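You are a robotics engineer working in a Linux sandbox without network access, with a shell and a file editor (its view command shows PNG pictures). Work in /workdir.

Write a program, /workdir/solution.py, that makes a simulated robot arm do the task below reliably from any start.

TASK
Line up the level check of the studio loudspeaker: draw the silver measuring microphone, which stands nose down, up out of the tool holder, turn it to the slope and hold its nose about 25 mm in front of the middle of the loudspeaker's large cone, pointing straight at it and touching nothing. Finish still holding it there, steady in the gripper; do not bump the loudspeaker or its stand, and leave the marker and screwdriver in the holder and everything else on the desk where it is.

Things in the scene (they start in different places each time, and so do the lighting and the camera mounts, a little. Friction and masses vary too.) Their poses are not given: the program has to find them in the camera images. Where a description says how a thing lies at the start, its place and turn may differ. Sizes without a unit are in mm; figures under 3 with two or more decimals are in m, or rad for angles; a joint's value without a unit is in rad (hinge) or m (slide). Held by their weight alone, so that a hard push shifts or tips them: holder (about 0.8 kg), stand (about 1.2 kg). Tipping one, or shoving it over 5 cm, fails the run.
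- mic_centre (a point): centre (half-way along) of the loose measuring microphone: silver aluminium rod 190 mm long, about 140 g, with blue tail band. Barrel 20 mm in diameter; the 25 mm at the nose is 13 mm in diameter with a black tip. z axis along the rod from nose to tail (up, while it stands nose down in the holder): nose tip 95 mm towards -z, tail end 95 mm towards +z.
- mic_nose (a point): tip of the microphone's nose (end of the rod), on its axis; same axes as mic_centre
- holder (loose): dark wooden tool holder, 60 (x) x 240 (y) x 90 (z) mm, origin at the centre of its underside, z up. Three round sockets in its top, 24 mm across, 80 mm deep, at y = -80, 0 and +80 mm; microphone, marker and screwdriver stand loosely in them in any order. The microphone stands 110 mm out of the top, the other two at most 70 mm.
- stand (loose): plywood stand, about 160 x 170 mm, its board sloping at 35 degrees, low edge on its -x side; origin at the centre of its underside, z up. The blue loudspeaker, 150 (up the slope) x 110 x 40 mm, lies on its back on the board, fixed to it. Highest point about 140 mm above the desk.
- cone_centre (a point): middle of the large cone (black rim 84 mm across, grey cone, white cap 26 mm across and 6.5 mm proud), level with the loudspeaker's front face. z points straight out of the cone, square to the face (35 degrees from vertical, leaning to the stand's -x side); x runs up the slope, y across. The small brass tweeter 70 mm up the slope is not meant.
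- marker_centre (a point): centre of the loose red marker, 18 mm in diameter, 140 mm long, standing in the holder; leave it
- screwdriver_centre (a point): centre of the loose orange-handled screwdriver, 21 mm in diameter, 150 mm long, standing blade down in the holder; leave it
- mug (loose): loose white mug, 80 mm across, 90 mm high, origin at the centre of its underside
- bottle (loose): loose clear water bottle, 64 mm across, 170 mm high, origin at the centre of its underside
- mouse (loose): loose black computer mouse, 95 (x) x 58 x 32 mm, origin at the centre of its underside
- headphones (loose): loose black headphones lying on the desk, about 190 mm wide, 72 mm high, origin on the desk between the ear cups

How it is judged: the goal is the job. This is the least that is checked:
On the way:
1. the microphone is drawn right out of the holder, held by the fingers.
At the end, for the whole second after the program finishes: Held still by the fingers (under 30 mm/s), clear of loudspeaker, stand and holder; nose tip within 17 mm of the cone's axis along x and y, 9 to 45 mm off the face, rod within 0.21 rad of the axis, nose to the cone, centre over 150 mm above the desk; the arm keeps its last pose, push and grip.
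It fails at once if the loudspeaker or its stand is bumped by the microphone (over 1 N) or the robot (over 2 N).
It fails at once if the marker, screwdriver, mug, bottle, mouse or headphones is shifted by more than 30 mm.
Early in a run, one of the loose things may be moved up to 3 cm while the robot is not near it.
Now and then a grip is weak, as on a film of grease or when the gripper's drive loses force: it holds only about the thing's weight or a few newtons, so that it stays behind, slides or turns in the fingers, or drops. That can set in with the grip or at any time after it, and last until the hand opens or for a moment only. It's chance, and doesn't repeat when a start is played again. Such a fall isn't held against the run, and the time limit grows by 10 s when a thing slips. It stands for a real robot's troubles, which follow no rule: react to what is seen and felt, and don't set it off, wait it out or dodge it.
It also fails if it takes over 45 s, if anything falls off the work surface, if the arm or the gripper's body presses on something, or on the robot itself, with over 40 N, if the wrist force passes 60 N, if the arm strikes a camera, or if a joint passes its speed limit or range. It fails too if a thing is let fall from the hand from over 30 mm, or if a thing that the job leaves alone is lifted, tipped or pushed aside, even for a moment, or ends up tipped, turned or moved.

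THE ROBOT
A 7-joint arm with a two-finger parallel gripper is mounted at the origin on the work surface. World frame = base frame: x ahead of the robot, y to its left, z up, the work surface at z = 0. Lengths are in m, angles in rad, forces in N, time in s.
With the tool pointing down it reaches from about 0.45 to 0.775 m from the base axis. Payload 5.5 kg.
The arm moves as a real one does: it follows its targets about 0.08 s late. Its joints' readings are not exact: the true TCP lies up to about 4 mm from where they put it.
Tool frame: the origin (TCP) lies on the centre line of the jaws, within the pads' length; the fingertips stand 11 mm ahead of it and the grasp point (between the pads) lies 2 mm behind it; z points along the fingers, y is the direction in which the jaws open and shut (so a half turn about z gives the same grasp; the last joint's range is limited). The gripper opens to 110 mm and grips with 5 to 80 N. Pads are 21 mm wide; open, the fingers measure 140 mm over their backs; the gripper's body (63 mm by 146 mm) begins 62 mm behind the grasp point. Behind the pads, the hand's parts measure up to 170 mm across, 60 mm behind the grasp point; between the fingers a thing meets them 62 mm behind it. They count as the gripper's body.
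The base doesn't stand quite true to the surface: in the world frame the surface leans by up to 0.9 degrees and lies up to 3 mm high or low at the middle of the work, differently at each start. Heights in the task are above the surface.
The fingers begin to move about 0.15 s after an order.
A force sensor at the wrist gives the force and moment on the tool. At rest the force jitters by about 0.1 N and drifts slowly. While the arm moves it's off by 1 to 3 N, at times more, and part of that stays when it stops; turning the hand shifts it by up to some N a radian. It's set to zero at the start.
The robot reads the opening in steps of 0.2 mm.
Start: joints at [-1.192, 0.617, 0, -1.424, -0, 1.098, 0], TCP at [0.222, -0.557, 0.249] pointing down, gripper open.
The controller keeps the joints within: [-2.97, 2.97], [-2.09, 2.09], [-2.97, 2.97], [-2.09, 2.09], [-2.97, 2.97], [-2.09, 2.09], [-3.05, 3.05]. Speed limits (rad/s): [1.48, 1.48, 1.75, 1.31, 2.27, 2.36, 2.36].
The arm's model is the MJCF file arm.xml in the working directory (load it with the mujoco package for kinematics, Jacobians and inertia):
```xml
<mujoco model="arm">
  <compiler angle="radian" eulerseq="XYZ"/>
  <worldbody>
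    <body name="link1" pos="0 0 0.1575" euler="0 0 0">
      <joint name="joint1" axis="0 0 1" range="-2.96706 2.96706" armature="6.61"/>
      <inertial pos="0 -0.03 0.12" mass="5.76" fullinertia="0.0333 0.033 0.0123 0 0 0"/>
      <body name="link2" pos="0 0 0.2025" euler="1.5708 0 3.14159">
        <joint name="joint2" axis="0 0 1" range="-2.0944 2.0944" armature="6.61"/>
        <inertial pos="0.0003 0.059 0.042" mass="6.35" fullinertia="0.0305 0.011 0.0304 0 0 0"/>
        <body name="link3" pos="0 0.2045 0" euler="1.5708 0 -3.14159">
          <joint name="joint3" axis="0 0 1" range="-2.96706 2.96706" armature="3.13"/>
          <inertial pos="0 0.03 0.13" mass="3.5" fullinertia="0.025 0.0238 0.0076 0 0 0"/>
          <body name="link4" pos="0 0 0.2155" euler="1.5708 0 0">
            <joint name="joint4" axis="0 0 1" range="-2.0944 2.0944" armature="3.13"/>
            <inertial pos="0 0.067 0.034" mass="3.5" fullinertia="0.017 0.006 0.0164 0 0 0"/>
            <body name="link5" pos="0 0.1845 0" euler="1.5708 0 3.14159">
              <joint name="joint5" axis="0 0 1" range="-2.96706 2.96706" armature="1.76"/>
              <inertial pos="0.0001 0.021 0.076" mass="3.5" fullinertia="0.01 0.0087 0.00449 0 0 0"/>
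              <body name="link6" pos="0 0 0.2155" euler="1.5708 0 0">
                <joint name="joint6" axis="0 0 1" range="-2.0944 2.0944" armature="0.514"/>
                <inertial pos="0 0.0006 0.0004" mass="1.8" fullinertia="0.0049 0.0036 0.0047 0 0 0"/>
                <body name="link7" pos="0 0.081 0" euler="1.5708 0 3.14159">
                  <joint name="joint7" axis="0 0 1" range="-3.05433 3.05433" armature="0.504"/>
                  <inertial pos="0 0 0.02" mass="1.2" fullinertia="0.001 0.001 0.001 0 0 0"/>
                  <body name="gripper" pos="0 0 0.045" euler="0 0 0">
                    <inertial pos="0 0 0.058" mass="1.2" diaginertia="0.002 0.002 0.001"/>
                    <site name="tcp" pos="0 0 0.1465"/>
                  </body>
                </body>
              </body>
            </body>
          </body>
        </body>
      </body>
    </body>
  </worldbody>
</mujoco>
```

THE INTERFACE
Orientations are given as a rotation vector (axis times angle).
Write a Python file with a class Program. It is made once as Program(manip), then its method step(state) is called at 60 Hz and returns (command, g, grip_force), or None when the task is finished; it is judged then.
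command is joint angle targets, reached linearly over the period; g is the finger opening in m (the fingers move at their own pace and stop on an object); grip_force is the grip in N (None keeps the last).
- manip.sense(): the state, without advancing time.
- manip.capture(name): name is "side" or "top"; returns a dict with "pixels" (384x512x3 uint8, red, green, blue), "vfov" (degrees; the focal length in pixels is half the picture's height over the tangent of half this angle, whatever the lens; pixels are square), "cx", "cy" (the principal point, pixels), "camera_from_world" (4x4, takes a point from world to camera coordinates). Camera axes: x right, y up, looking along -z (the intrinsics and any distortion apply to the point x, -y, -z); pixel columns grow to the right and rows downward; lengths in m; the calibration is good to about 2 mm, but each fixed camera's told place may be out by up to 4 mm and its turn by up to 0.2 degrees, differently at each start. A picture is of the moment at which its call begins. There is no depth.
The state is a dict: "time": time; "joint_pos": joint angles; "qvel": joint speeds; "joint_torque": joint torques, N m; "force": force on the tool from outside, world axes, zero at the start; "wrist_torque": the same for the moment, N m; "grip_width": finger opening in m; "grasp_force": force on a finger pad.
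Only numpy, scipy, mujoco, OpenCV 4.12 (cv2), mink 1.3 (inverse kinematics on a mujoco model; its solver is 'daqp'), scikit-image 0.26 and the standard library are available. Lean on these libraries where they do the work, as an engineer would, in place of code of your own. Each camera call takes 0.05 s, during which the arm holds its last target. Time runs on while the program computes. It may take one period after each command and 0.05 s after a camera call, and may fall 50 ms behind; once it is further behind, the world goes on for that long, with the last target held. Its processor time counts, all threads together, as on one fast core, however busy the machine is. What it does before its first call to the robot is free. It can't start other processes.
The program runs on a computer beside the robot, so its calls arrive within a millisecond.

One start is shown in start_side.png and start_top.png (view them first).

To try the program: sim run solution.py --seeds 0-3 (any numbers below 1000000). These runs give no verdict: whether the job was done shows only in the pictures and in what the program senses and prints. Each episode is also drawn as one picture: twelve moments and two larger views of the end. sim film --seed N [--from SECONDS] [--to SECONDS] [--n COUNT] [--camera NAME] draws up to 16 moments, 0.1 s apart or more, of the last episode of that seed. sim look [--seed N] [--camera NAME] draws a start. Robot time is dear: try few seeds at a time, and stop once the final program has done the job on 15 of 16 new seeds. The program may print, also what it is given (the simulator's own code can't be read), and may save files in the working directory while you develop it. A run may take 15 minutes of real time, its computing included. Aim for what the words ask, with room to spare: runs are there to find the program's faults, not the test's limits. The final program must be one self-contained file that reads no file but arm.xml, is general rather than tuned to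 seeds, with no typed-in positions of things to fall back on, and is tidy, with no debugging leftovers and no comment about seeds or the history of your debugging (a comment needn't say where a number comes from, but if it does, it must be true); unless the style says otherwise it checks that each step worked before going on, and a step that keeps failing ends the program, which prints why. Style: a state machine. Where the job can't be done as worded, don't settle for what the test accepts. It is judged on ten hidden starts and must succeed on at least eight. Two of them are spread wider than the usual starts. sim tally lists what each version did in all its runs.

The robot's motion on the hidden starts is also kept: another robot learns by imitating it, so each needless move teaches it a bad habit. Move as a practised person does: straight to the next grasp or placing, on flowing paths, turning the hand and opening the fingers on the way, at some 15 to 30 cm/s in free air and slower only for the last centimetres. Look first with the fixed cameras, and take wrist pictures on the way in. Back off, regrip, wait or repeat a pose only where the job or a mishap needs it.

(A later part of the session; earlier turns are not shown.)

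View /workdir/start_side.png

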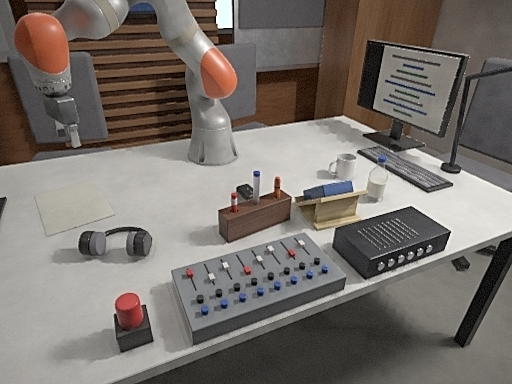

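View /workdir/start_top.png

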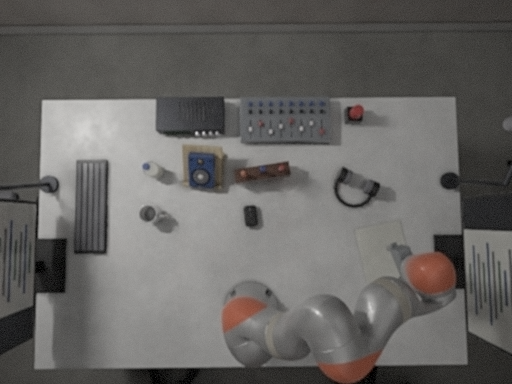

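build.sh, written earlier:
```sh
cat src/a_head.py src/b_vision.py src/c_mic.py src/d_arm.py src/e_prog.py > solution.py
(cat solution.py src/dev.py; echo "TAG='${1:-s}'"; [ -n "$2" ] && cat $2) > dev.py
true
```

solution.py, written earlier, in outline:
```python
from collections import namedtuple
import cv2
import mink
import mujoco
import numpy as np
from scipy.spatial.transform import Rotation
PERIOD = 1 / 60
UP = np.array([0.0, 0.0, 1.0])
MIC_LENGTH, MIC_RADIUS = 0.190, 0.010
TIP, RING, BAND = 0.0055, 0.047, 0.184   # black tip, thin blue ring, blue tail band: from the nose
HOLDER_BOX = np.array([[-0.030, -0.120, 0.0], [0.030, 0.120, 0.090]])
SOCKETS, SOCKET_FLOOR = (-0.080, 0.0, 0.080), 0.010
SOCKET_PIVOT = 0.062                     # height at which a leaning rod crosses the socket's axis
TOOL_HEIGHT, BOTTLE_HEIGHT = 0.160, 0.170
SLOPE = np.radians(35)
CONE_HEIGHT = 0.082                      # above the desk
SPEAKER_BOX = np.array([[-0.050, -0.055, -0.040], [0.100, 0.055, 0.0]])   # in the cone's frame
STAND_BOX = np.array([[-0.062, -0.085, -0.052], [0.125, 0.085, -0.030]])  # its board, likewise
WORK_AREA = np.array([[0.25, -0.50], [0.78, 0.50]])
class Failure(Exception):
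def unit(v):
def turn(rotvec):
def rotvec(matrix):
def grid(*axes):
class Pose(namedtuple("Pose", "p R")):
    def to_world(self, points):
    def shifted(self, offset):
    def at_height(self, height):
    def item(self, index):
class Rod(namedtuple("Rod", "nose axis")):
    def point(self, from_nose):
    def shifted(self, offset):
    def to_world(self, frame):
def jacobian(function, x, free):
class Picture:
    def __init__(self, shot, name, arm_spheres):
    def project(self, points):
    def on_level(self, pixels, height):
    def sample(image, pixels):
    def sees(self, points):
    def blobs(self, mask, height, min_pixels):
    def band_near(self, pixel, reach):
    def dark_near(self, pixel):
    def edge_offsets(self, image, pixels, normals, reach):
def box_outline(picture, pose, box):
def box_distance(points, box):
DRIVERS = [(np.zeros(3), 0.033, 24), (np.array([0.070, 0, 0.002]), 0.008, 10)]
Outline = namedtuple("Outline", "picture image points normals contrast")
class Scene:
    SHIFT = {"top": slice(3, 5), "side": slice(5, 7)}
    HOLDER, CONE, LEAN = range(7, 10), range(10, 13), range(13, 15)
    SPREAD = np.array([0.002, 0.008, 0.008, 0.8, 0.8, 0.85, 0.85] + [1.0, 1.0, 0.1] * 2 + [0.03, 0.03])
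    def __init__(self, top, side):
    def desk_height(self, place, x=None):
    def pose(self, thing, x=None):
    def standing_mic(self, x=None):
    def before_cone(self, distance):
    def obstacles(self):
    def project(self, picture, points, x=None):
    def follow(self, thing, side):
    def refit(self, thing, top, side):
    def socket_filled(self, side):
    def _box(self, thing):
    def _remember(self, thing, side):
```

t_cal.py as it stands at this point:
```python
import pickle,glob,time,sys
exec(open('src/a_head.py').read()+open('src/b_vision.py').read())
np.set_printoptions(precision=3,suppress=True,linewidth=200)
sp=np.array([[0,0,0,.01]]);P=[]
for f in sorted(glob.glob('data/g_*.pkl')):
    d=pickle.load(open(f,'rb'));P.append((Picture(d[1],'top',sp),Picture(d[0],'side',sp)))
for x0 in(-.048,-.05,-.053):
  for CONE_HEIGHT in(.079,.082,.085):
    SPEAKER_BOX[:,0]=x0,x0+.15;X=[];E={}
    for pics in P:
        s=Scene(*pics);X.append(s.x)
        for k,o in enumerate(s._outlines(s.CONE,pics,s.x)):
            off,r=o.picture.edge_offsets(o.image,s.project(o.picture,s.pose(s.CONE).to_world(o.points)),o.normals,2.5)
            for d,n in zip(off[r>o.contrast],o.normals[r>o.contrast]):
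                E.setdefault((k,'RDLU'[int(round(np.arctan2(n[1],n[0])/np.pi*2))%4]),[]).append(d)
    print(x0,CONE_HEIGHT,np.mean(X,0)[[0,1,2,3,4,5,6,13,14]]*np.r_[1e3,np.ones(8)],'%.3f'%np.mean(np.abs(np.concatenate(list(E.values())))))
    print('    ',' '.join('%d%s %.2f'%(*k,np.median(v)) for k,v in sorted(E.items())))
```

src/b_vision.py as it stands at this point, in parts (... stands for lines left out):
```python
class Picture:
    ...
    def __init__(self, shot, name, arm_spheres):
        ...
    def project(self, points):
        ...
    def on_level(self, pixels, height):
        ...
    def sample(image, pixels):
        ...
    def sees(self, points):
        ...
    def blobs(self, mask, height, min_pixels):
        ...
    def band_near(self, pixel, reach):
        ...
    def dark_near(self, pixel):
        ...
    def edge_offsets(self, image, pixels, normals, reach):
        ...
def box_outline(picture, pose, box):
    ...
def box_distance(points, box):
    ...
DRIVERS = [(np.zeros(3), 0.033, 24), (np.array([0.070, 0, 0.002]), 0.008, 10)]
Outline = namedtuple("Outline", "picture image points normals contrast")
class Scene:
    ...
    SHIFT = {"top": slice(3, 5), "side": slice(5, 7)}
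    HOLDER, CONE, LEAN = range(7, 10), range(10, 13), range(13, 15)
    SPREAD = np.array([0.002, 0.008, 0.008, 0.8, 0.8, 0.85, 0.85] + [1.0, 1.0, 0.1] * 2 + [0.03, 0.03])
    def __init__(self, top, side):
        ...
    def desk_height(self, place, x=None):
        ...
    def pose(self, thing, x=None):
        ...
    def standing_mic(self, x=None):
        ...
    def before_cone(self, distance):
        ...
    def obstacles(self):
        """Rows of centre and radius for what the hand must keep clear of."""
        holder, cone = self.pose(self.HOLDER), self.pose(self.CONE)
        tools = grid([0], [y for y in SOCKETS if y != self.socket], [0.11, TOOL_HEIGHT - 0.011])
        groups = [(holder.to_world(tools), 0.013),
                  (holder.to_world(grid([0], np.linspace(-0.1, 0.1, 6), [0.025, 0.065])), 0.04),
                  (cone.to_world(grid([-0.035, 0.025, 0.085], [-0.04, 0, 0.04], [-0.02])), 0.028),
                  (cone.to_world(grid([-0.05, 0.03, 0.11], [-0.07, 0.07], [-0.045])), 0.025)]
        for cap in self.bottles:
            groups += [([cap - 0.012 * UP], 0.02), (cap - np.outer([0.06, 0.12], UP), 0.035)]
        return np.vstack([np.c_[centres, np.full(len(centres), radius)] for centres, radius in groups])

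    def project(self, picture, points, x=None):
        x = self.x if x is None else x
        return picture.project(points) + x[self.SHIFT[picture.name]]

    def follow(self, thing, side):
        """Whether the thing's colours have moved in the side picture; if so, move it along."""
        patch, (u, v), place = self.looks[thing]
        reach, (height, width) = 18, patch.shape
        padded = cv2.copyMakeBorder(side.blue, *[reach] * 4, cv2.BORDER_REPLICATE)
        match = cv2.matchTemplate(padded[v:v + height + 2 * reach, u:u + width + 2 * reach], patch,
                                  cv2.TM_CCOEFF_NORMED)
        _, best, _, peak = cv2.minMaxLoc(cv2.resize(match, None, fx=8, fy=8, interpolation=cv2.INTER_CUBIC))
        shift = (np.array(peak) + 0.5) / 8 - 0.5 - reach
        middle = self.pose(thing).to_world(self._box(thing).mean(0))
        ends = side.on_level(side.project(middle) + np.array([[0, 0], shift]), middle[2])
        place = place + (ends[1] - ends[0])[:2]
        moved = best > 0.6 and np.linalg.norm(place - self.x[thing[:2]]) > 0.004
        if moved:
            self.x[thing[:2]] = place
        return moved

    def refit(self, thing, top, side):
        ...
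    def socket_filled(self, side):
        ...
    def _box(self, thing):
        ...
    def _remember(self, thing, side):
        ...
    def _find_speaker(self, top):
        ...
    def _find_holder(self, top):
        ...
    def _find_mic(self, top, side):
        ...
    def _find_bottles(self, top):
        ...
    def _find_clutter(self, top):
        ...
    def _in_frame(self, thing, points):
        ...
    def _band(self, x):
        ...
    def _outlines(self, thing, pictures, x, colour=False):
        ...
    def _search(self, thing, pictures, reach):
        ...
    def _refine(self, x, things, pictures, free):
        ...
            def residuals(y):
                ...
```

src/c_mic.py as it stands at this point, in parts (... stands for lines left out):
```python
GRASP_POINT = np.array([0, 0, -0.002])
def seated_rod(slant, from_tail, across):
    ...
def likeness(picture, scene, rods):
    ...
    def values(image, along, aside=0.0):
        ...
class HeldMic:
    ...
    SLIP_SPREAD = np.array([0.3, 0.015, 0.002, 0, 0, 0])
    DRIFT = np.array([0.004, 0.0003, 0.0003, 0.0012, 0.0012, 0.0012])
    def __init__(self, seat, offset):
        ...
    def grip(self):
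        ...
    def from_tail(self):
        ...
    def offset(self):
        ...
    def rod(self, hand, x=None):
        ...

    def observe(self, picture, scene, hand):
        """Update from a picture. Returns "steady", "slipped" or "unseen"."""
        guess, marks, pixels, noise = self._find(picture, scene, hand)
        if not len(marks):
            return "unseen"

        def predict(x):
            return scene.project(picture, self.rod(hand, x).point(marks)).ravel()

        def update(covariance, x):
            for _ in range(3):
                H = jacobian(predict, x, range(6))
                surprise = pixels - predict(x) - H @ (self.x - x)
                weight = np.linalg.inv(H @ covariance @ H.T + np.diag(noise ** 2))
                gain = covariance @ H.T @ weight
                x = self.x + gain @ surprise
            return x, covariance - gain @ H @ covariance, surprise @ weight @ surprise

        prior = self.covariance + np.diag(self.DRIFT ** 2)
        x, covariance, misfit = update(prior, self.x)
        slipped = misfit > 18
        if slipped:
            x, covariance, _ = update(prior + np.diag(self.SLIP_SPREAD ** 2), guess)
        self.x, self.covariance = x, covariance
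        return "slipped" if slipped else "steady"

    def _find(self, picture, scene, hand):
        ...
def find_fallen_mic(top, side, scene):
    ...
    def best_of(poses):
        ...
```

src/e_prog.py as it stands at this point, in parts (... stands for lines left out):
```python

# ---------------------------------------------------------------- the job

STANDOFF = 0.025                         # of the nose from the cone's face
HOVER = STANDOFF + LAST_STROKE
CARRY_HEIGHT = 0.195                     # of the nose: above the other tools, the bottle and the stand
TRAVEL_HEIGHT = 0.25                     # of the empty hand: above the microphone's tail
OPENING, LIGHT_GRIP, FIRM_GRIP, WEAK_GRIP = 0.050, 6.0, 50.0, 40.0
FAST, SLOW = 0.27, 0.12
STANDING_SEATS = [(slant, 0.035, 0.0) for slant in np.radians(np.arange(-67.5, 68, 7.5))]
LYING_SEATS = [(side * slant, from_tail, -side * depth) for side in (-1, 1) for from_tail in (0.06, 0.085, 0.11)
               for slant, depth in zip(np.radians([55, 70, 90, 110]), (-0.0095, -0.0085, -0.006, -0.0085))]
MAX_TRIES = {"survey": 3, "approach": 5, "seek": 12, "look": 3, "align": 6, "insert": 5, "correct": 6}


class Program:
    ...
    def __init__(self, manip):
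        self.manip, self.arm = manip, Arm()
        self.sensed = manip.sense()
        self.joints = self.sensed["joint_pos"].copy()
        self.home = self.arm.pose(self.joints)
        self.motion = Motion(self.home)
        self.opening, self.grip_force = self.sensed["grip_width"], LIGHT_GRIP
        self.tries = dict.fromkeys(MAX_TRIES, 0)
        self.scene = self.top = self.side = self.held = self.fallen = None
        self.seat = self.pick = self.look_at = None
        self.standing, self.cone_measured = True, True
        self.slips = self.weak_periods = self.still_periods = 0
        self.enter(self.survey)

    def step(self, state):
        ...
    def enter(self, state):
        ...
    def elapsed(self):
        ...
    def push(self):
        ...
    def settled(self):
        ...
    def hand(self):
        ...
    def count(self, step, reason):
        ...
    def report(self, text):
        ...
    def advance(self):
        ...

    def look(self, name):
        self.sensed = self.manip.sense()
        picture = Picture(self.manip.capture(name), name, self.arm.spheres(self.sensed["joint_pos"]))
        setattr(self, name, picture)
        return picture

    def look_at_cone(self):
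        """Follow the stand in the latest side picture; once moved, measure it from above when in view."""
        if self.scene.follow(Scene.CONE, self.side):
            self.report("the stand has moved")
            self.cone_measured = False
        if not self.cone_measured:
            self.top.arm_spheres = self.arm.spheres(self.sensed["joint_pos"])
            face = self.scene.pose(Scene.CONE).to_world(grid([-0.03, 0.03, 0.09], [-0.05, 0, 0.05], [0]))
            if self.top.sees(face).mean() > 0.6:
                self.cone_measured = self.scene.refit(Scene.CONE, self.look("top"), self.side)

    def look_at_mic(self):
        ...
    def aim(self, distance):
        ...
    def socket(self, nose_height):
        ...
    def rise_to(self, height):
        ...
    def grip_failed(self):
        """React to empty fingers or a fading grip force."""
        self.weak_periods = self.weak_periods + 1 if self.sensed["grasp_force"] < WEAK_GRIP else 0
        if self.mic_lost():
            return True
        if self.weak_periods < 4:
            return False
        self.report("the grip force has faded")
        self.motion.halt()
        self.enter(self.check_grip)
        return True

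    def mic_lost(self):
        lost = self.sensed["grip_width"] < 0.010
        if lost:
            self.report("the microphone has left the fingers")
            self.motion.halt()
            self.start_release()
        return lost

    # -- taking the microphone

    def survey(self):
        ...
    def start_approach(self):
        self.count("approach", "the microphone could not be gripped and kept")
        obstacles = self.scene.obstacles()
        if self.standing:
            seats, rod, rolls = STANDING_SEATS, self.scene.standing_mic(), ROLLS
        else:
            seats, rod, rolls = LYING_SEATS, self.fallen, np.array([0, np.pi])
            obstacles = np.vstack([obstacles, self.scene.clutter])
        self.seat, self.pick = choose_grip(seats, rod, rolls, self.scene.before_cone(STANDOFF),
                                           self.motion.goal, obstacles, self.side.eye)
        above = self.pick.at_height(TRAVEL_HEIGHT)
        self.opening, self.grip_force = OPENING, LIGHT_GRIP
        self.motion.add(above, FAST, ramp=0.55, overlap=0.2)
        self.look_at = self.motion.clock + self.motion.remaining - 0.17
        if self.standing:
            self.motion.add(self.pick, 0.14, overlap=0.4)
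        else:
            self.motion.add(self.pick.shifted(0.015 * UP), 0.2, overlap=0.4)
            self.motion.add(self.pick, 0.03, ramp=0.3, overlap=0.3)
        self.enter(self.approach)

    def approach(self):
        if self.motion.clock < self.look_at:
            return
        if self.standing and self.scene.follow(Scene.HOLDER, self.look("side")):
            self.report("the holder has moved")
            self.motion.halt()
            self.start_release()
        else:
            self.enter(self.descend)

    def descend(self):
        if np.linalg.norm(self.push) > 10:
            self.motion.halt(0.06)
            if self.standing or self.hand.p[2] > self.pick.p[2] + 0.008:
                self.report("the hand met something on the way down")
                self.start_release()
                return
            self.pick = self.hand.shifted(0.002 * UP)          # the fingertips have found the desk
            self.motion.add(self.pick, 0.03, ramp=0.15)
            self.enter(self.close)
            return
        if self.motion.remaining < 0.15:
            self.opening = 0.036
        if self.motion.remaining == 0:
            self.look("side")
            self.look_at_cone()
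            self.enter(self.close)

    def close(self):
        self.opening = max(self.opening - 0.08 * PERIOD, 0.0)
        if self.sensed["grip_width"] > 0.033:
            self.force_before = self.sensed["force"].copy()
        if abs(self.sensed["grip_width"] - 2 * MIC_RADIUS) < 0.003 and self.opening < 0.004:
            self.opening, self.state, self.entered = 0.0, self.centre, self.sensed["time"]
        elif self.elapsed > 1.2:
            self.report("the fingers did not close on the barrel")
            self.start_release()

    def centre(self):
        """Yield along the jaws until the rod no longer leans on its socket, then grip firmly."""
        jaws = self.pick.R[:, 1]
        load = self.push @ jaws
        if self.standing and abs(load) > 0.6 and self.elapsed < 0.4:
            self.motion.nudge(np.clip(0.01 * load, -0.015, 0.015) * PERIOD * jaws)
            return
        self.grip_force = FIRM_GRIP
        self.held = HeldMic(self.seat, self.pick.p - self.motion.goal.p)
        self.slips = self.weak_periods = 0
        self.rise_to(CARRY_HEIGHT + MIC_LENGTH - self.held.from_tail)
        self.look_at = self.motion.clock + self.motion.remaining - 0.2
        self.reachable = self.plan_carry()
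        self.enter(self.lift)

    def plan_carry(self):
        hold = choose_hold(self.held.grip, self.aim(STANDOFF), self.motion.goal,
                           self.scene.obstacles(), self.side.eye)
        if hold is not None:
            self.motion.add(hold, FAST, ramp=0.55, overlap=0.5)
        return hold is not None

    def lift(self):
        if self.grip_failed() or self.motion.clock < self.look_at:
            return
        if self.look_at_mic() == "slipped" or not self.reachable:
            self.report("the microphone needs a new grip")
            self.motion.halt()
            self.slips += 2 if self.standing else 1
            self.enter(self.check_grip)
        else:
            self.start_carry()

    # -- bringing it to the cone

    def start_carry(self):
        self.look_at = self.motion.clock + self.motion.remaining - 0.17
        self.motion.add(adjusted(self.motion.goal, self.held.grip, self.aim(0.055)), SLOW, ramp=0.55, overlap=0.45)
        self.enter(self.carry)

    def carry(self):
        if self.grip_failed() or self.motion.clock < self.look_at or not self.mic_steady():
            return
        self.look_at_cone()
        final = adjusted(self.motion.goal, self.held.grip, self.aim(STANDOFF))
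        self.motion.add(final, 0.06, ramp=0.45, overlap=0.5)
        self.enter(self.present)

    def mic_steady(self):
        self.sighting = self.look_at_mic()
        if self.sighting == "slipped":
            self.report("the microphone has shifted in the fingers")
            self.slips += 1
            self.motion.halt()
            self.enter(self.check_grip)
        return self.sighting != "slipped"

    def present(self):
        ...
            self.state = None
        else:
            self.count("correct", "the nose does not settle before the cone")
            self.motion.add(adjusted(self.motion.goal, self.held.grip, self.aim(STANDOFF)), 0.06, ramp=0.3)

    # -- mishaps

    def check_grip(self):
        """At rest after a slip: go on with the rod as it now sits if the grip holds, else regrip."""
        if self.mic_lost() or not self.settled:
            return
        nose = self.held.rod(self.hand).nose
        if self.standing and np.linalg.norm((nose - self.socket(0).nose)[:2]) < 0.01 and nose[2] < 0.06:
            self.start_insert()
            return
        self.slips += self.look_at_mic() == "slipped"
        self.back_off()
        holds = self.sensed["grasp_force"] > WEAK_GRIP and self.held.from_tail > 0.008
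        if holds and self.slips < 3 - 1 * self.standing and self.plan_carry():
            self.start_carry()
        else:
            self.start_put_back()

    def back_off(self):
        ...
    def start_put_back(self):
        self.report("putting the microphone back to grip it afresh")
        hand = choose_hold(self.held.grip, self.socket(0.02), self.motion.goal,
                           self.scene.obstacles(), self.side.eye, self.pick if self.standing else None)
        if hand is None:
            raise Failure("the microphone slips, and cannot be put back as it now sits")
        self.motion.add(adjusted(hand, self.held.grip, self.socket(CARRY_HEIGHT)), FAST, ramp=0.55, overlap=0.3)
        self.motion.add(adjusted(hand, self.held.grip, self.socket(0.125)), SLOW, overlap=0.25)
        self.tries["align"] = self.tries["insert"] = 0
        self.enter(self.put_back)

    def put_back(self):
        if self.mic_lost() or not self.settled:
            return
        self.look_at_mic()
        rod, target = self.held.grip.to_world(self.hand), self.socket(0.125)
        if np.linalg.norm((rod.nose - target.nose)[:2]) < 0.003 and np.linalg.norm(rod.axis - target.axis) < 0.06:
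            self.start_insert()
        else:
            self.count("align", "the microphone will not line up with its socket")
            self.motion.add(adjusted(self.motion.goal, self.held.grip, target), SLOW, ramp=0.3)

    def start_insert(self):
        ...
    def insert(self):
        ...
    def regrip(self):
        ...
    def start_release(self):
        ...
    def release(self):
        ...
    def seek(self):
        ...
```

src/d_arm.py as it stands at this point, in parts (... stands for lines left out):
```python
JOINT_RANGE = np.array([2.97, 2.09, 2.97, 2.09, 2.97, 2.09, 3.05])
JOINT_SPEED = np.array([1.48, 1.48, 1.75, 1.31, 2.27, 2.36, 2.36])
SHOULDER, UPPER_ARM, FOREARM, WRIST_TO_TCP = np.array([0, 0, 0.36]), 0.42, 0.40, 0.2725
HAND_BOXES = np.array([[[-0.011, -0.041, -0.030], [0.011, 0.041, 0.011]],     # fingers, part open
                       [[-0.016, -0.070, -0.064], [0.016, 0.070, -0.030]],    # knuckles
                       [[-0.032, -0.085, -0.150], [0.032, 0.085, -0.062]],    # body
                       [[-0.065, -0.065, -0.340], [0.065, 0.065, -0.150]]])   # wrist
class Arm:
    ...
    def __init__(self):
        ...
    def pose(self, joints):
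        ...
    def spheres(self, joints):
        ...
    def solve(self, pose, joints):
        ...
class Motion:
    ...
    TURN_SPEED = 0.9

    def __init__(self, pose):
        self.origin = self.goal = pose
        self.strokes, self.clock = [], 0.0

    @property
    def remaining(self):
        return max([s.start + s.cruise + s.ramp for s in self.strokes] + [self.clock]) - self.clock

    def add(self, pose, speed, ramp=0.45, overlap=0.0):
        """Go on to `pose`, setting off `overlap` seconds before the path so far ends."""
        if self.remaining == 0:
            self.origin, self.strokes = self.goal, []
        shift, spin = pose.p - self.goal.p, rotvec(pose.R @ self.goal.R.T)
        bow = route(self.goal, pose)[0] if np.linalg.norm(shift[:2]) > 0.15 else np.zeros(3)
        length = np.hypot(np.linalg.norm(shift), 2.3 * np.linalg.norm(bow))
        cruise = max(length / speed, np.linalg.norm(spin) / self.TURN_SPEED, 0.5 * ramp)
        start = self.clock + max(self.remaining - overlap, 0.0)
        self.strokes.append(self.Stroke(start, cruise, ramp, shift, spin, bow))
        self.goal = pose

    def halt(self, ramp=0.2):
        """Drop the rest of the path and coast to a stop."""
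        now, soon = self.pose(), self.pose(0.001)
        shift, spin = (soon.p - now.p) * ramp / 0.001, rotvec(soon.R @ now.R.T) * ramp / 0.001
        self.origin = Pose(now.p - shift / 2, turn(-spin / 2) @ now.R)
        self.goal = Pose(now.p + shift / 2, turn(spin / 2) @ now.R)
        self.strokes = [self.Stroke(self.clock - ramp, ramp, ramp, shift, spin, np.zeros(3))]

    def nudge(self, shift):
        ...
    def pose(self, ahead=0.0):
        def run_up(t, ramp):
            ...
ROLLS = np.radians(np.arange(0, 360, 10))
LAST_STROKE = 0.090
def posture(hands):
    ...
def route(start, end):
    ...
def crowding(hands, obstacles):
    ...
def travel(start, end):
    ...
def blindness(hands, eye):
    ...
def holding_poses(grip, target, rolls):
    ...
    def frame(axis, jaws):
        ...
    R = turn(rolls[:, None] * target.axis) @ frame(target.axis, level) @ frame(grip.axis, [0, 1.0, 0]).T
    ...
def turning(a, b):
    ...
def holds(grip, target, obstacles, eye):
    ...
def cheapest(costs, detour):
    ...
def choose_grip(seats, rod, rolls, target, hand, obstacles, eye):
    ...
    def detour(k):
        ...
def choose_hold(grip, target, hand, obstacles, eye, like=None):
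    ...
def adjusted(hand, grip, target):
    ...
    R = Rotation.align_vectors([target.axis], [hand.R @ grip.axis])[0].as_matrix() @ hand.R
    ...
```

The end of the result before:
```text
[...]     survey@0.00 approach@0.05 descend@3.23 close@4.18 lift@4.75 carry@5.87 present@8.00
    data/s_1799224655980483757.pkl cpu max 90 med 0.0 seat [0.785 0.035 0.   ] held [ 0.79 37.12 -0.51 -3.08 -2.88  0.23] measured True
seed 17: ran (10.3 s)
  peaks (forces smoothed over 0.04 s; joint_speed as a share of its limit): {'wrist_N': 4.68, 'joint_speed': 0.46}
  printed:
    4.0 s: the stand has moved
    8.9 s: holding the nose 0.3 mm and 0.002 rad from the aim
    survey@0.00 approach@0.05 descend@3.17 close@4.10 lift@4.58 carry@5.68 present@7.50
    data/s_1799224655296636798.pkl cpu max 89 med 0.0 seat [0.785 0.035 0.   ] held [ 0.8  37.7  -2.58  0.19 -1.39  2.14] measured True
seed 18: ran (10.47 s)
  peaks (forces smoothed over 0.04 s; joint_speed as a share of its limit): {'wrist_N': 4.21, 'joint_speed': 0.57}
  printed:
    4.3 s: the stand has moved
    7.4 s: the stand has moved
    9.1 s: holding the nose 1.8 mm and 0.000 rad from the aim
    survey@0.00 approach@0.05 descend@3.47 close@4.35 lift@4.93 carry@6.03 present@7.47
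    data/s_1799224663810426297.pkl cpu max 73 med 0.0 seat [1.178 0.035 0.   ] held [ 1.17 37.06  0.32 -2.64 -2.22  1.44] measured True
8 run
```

```bash
cd /workdir; python show.py data/s_1799224663810426297.pkl; cp v.png v2.png;  python show.py data/s_1799224659804115002.pkl
cat > ends.py <<'E'
import pickle,glob,sys
from solution import *
np.set_printoptions(precision=3,suppress=True,linewidth=200);arm=Arm();ims=[]
for f in sys.argv[1:]:
    log,shots=pickle.load(open(f,'rb'));d=[d for d in shots if d['name']=='side'][-1]
    if d['held'] is None: continue
    sc=Scene.__new__(Scene);sc.x=d['x'];p=Picture(d['shot'],'side',None);cone=sc.pose(sc.CONE);h=arm.pose(d['st']['joint_pos'])
    c=p.project(cone.p).astype(int)-[45,65];im=cv2.resize(d['shot']['pixels'][c[1]:c[1]+90,c[0]:c[0]+90],None,fx=5,fy=5,interpolation=cv2.INTER_CUBIC)
    for P,col in((cone.to_world(box_outline(p,cone,SPEAKER_BOX)[0]),(0,255,0)),(sc.before_cone(0).point(np.array([0,.025,.072,.13])),(255,255,0))):
        for u in sc.project(p,P): cv2.circle(im,((u-c+.5)*5).astype(int),2,col,-1)
    cv2.putText(im,f[-10:-4],(2,14),0,.5,(255,0,0));ims.append(im)
ims+=[ims[0]*0]*(-len(ims)%4)
cv2.imwrite('v3.png',np.vstack([np.hstack(ims[i:i+4]) for i in range(0,len(ims),4)])[...,::-1])
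E
python ends.py $(ls data/s_* | tail -12)
```

View /workdir/v2.png

View /workdir/v.png

View /workdir/v3.png

```text
lift side 6.03 [ 1.178 33.955 -0.031 -0.554  0.125 -0.62 ] 0.019118 49.76040437933989
carry side 7.42 [ 1.174 36.539  0.212 -1.657 -1.695  0.711] 0.019118 49.755483888075105
carry top 7.47 [ 1.174 36.539  0.212 -1.657 -1.695  0.711] 0.019118 49.754854126767896
present side 9.12 [ 1.174 37.062  0.322 -2.642 -2.221  1.436] 0.019118 49.755732699304644
lift side 5.63 [ 0.263 34.28   0.035  0.606  0.552 -0.435] 0.019118 49.980541485741696
check_grip side 7.57 [-0.155 38.169  0.19   0.543  0.443 -0.441] 0.019275999999999998 35.37742752581835
put_back side 10.77 [-0.161 37.276  0.041  1.496  0.641 -0.943] 0.019275999999999998 35.37707034498453
regrip side 13.03 [-0.161 37.276  0.041  1.496  0.641 -0.943] 0.042027999999999996 0.0
lift side 15.67 [ 0.261 34.941  0.128  0.132  0.217 -0.037] 0.019118 49.94751632664702
carry side 17.33 [ 0.267 37.206 -1.242 -0.67  -0.048  1.61 ] 0.019118 49.94762551272288
present side 18.78 [ 0.265 37.409 -1.303 -1.123 -0.284  1.927] 0.019118 49.94766853065812
```

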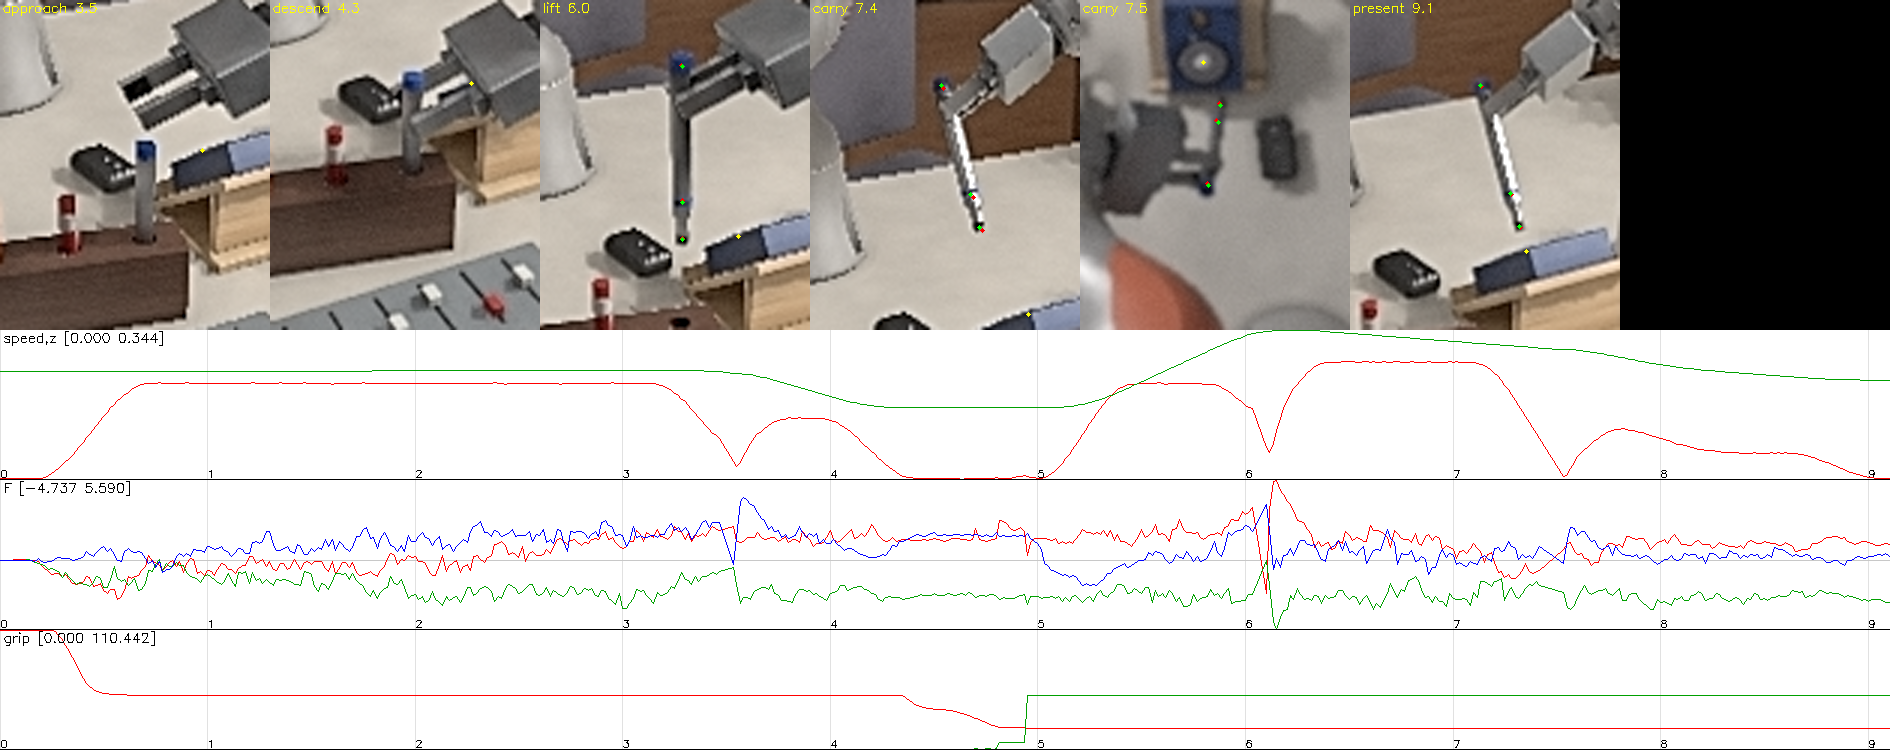

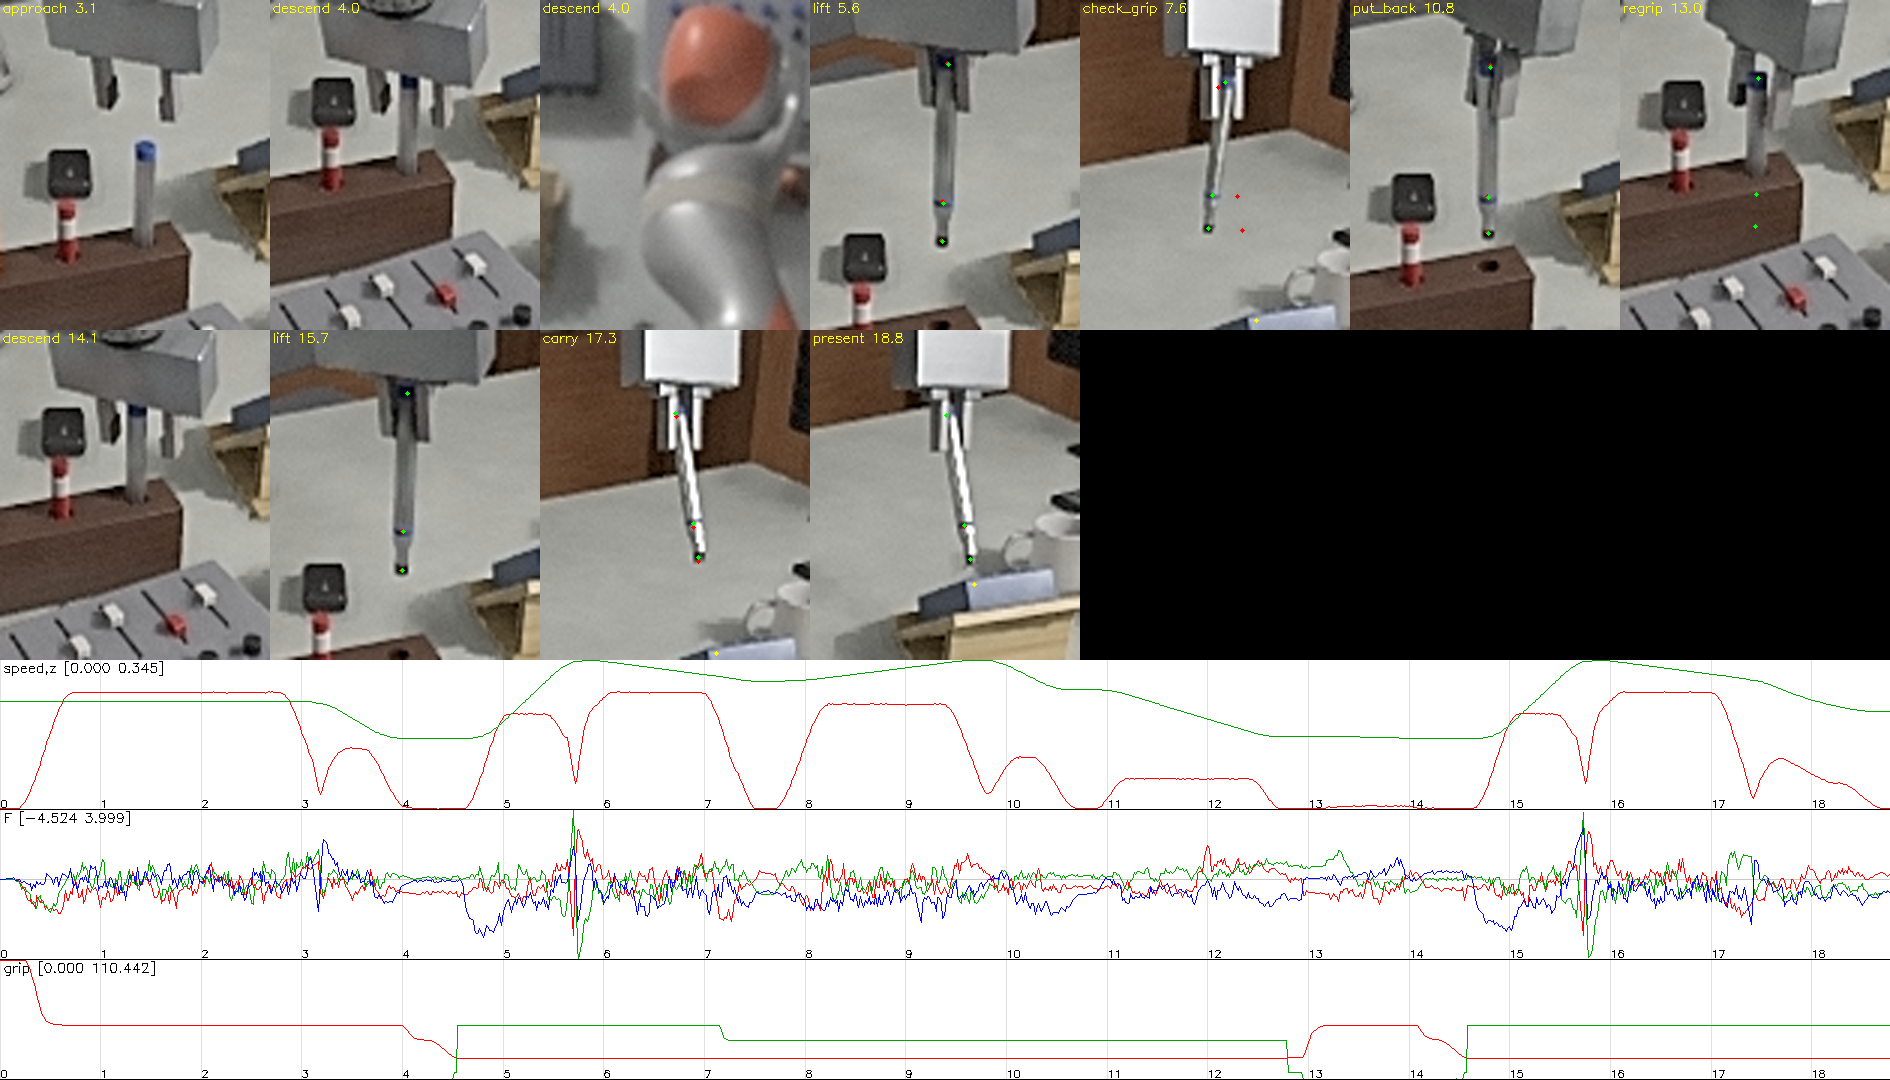

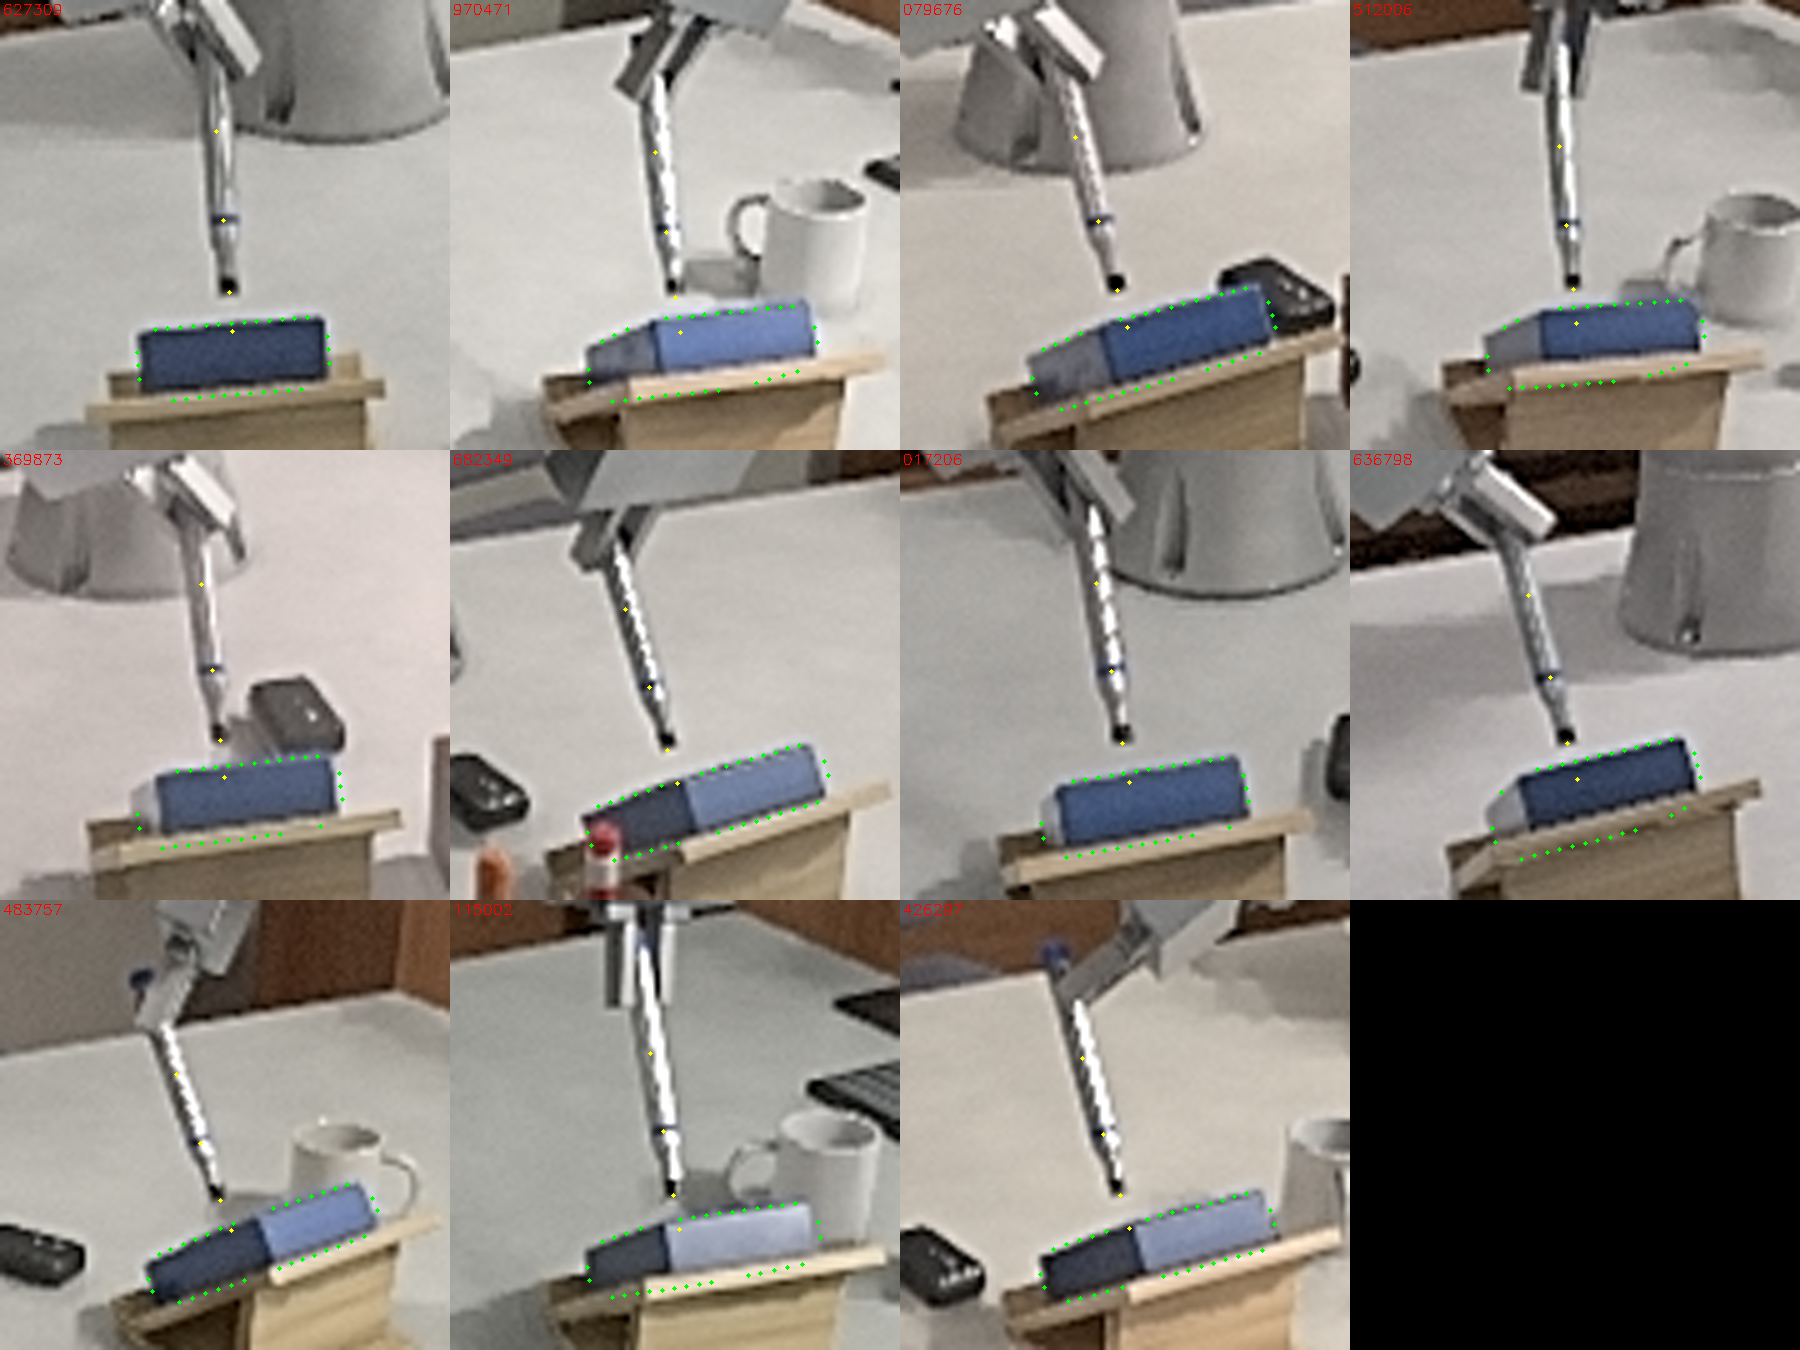

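```bash
cd /workdir; python - <<'E'
s=open('src/b_vision.py').read()
s=s.replace('''        patch, (u, v), place = self.looks[thing]
''','''        if not self.in_view(thing, side, 0.85):
            return False
        patch, (u, v), place = self.looks[thing]
''')
s=s.replace('''    def follow(''','''    def in_view(self, thing, picture, share):
        """Whether the arm leaves that share of the thing's upper face in sight."""
        low, high = self._box(thing)
        face = grid(*np.linspace(low[:2], high[:2], 4).T, high[2:])
        return picture.sees(self.pose(thing).to_world(face)).mean() >= share

    def follow(''')
s=s.replace("[-0.04, 0, 0.04], [-0.02])), 0.028)","[-0.04, 0, 0.04], [-0.02])), 0.036)")
open('src/b_vision.py','w').write(s)

s=open('src/c_mic.py').read()
s=s.replace('''        def predict(x):
            return scene.project(picture, self.rod(hand, x).point(marks)).ravel()
''','''        # A mark is on the rod's near surface, so an oblique view shifts it along the rod
        rod = self.rod(hand, guess)
        obliquity = np.tan(np.arcsin(np.clip(unit(picture.eye - rod.nose) @ rod.axis, -0.7, 0.7)))
        marks = marks - np.where(marks == TIP, 0.004, 0.008) * obliquity

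        def predict(x):
            return scene.project(picture, self.rod(hand, x).point(marks)).ravel()
''')
s=s.replace("        slipped = misfit > 18\n","        slipped = misfit > 18\n        self.misfit=misfit\n")
open('src/c_mic.py','w').write(s)

s=open('src/e_prog.py').read()
a=s.index("            self.top.arm_spheres");b=s.index("                self.cone_measured = self.scene.refit")
s=s[:a]+'''            self.top.arm_spheres = self.arm.spheres(self.sensed["joint_pos"])
            if self.scene.in_view(Scene.CONE, self.top, 0.55):
'''+s[b:]
s=s.replace('''        if self.scene.follow(Scene.CONE, self.side):
            self.report("the stand has moved")
            self.cone_measured = False
        if not''','''        self.follow_stand()
        if not''')
s=s.replace('''    def look_at_cone(self):
        """Follow the stand in the latest side picture; once moved, measure it from above when in view."""
''','''    def follow_stand(self):
        if self.scene.follow(Scene.CONE, self.side):
            self.report("the stand has moved")
            self.cone_measured = False

    def look_at_cone(self):
        """Follow the stand in the latest side picture; once moved, measure it from above when in view."""
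''')
a=s.index("    def approach(self)");b=s.index("    def descend(self)")
s=s[:a]+'''    def approach(self):
        if self.motion.clock < self.look_at:
            return
        self.look("side")
        self.follow_stand()
        if self.standing and self.scene.follow(Scene.HOLDER, self.side):
            self.start_over("the holder has moved")
        elif np.isinf(crowding(Pose(self.pick.p[None], self.pick.R[None]), self.scene.obstacles())[0]):
            self.start_over("there is no longer room for this grip")
        else:
            self.enter(self.descend)

'''+s[b:]
s=s.replace('''                self.report("the hand met something on the way down")
                self.start_release()
''','''                self.start_over("the hand met something on the way down")
''')
s=s.replace('''            self.report("the fingers did not close on the barrel")
            self.start_release()
''','''            self.start_over("the fingers did not close on the barrel")
''')
s=s.replace('''            self.report("the microphone has left the fingers")
            self.motion.halt()
            self.start_release()
''','''            self.start_over("the microphone has left the fingers")
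''')
s=s.replace('''        else:
            self.start_release()

    def start_release(self):
''','''        else:
            self.start_over("looking for the microphone before gripping it again")

    def start_over(self, reason):
        self.report(reason)
        self.motion.halt()
''')
s=s.replace('''        self.report("the grip force has faded")
        self.motion.halt()
        self.enter(self.check_grip)
''','''        self.start_check("the grip force has faded")
''')
a=s.index("    def lift(self)");b=s.index("    # -- bringing it")
s=s[:a]+'''    def lift(self):
        if self.grip_failed() or self.motion.clock < self.look_at or not self.mic_steady():
            return
        if self.reachable:
            self.start_carry()
        else:
            self.start_check("the cone is out of reach with this grip")

'''+s[b:]
s=s.replace('''            self.report("the microphone has shifted in the fingers")
            self.slips += 1
            self.motion.halt()
            self.enter(self.check_grip)
''','''            self.start_check("the microphone has shifted in the fingers")
''')
a=s.index("    def check_grip(self)");b=s.index("    def put_back(self)")
s=s[:a]+'''    def over_socket(self, within):
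        nose = self.held.grip.to_world(self.motion.goal).nose
        return np.linalg.norm((nose - self.socket(0).nose)[:2]) < within and nose[2] > 0

    def start_check(self, reason):
        """Stop, and take the nose clear of the loudspeaker or the desk."""
        self.report(reason)
        self.slips += 1
        self.motion.halt()
        nose, hover = self.held.rod(self.motion.goal).nose, self.scene.before_cone(HOVER)
        if np.linalg.norm(nose - hover.nose) < 0.12:
            short = (hover.nose - nose) @ hover.axis
            if short > 0.02:
                self.motion.add(self.motion.goal.shifted(short * hover.axis), 0.2, overlap=0.2)
        elif not self.standing:
            self.rise_to(CARRY_HEIGHT + MIC_LENGTH - self.held.from_tail)
        self.enter(self.check_grip)

    def check_grip(self):
        """Go on with the rod as it now sits if the grip holds; otherwise put it back to grip it afresh."""
        if self.mic_lost() or not self.settled:
            return
        if self.over_socket(0.01) and self.held.rod(self.hand).nose[2] < HOLDER_BOX[1, 2]:
            self.start_insert()
            return
        self.look_at_mic()
        if self.sensed["grasp_force"] > WEAK_GRIP and self.held.from_tail > 0.008 and self.slips < 2:
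            if self.over_socket(0.06):
                self.rise_to(CARRY_HEIGHT + MIC_LENGTH - self.held.from_tail)
            if self.plan_carry():
                self.start_carry()
                return
        self.start_put_back()

    def start_put_back(self):
        self.report("putting the microphone back to grip it afresh")
        hand = choose_hold(self.held.grip, self.socket(0.02), self.motion.goal,
                           self.scene.obstacles(), self.side.eye, self.pick if self.standing else None)
        if hand is None:
            raise Failure("the microphone slips, and cannot be put back as it now sits")
        if not self.over_socket(0.04):
            self.motion.add(adjusted(hand, self.held.grip, self.socket(CARRY_HEIGHT)), FAST, ramp=0.55, overlap=0.3)
        self.motion.add(adjusted(hand, self.held.grip, self.socket(OVER_SOCKET)), SLOW, overlap=0.35)
        self.tries["align"] = self.tries["insert"] = 0
        self.enter(self.put_back)

'''+s[b:]
s=s.replace(" and nose[2] > 0\n","\n")
s=s.replace("self.socket(0.125)","self.socket(OVER_SOCKET)").replace("TRAVEL_HEIGHT = 0.25 ","OVER_SOCKET = 0.125                      # of the nose, when lined up to go back in\nTRAVEL_HEIGHT = 0.25 ")
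s=s.replace("FAST, SLOW = 0.27, 0.12","FAST, SLOW = 0.27, 0.15")
s=s.replace('''        self.look_at = self.motion.clock + self.motion.remaining - 0.17
        if self.standing:
            self.motion.add(self.pick, 0.14, overlap=0.4)''','''        self.look_at = self.motion.end - 0.25
        if self.standing:
            self.motion.add(self.pick, SLOW, overlap=0.55)''')
s=s.replace("self.motion.clock + self.motion.remaining - 0.2\n","self.motion.end - 0.22\n")
s=s.replace('''self.look_at = self.motion.clock + self.motion.remaining - 0.17
        self.motion.add(adjusted(self.motion.goal, self.held.grip, self.aim(0.055)), SLOW, ramp=0.55, overlap=0.45)''','''self.look_at = self.motion.end - 0.2
        self.motion.add(adjusted(self.motion.goal, self.held.grip, self.aim(0.055)), SLOW, ramp=0.55, overlap=0.6)''')
s=s.replace("self.motion.add(final, 0.06, ramp=0.45, overlap=0.5)","self.motion.add(final, 0.07, ramp=0.5, overlap=0.55)")
s=s.replace("6.0, 50.0, 40.0","6.0, 50.0, 46.0")
s=s.replace("self.seat = self.pick = self.look_at = None","self.seat = self.pick = self.look_at = self.sighting = None").replace("self.standing, self.cone_measured = True, True","self.standing = self.cone_measured = self.reachable = True")
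open('src/e_prog.py','w').write(s)
s=open('src/d_arm.py').read()
s=s.replace('''    @property
    def remaining(self):
        return max([s.start + s.cruise + s.ramp for s in self.strokes] + [self.clock]) - self.clock
''','''    @property
    def end(self):
        return max([s.start + s.cruise + s.ramp for s in self.strokes] + [self.clock])

    @property
    def remaining(self):
        return self.end - self.clock
''')
s=s.replace('''        now, soon = self.pose(), self.pose(0.001)
''','''        if self.remaining == 0:
            return
        now, soon = self.pose(), self.pose(0.001)
''')
open('src/d_arm.py','w').write(s)
E
sh build.sh
cat > t_replay.py <<'E'
import pickle,glob,sys
from solution import *
np.set_printoptions(precision=1,suppress=True,linewidth=200);arm=Arm()
for f in sorted(glob.glob(sys.argv[1])):
    log,shots=pickle.load(open(f,'rb'));hm=None;out=[]
    for d in shots:
        if d['name']!='side' or d['tag'] not in('lift','carry','present','check_grip','put_back'):continue
        sc=Scene.__new__(Scene);sc.x=d['x'];p=Picture(d['shot'],'side',None);h=arm.pose(d['st']['joint_pos'])
        if d['tag']=='lift':hm=HeldMic(d['before'][0][:3],d['before'][0][3:])
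        if hm is None: continue
        m=hm._find(p,sc,h)[1];r=hm.observe(p,sc,h);out.append('%s %d %.1f'%(r[:2],len(m),getattr(hm,'misfit',-1)))
    g=[l[1]['grasp_force'] for l in log if l[0] in('lift','carry','present')][2:]
    if g:print(f[-10:-4],out,(hm.x[1:])*1e3,'%.1f'%min(g))
E
python t_replay.py 'data/s_*'
```

```text
101074 ['st 2 0.7', 'st 2 3.2', 'st 2 0.4'] [35.9 -0.5 -1.3  0.   0.1] 49.9
411246 ['st 2 0.8', 'st 2 4.0', 'st 2 1.6'] [37.4 -0.  -3.  -0.8  1.3] 49.8
627309 ['st 2 0.2', 'st 2 0.6', 'st 2 0.3'] [35.3  0.7  0.7 -0.9 -0.1] 50.0
970471 ['st 2 0.3', 'st 2 5.1', 'st 2 1.6'] [36.9 -0.4 -3.3 -1.5  1.5] 49.9
079676 ['st 2 0.5', 'sl 2 31.6', 'st 2 0.6', 'st 2 4.4', 'st 2 0.7', 'st 2 0.5', 'st 2 1.8', 'st 2 0.1'] [36.6  0.2  0.3 -1.2  0.2] 6.0
512006 ['st 2 0.4', 'st 2 0.2', 'st 2 0.1'] [35.6  0.2  0.7  1.3  0.5] 49.7
369873 ['st 2 0.5', 'st 2 0.2', 'st 2 0.4'] [36.6 -0.2 -0.5 -1.   0.7] 49.7
682349 ['st 2 0.5', 'st 2 0.4', 'st 2 0.6'] [36.7 -0.  -0.4  1.1  1.7] 49.7
017206 ['st 2 0.4', 'st 2 4.0', 'st 2 0.6'] [36.9 -1.   0.6 -0.4  1.6] 49.9
636798 ['st 2 0.6', 'st 2 5.3', 'st 2 0.7'] [37.9 -2.1  0.3 -1.9  1.6] 49.8
483757 ['st 2 0.4', 'st 2 7.9', 'st 2 1.0'] [37.7 -0.1 -2.9 -2.1  0.1] 49.6
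115002 ['st 2 1.1', 'sl 2 145.8', 'st 2 0.3', 'st 2 0.5', 'st 2 3.2', 'st 2 0.4'] [37.6 -0.6 -0.8  0.2  1.9] 6.0
426297 ['st 2 0.3', 'st 2 6.6', 'st 2 1.3'] [37.6  0.4 -2.5 -1.9  1.1] 49.8
```

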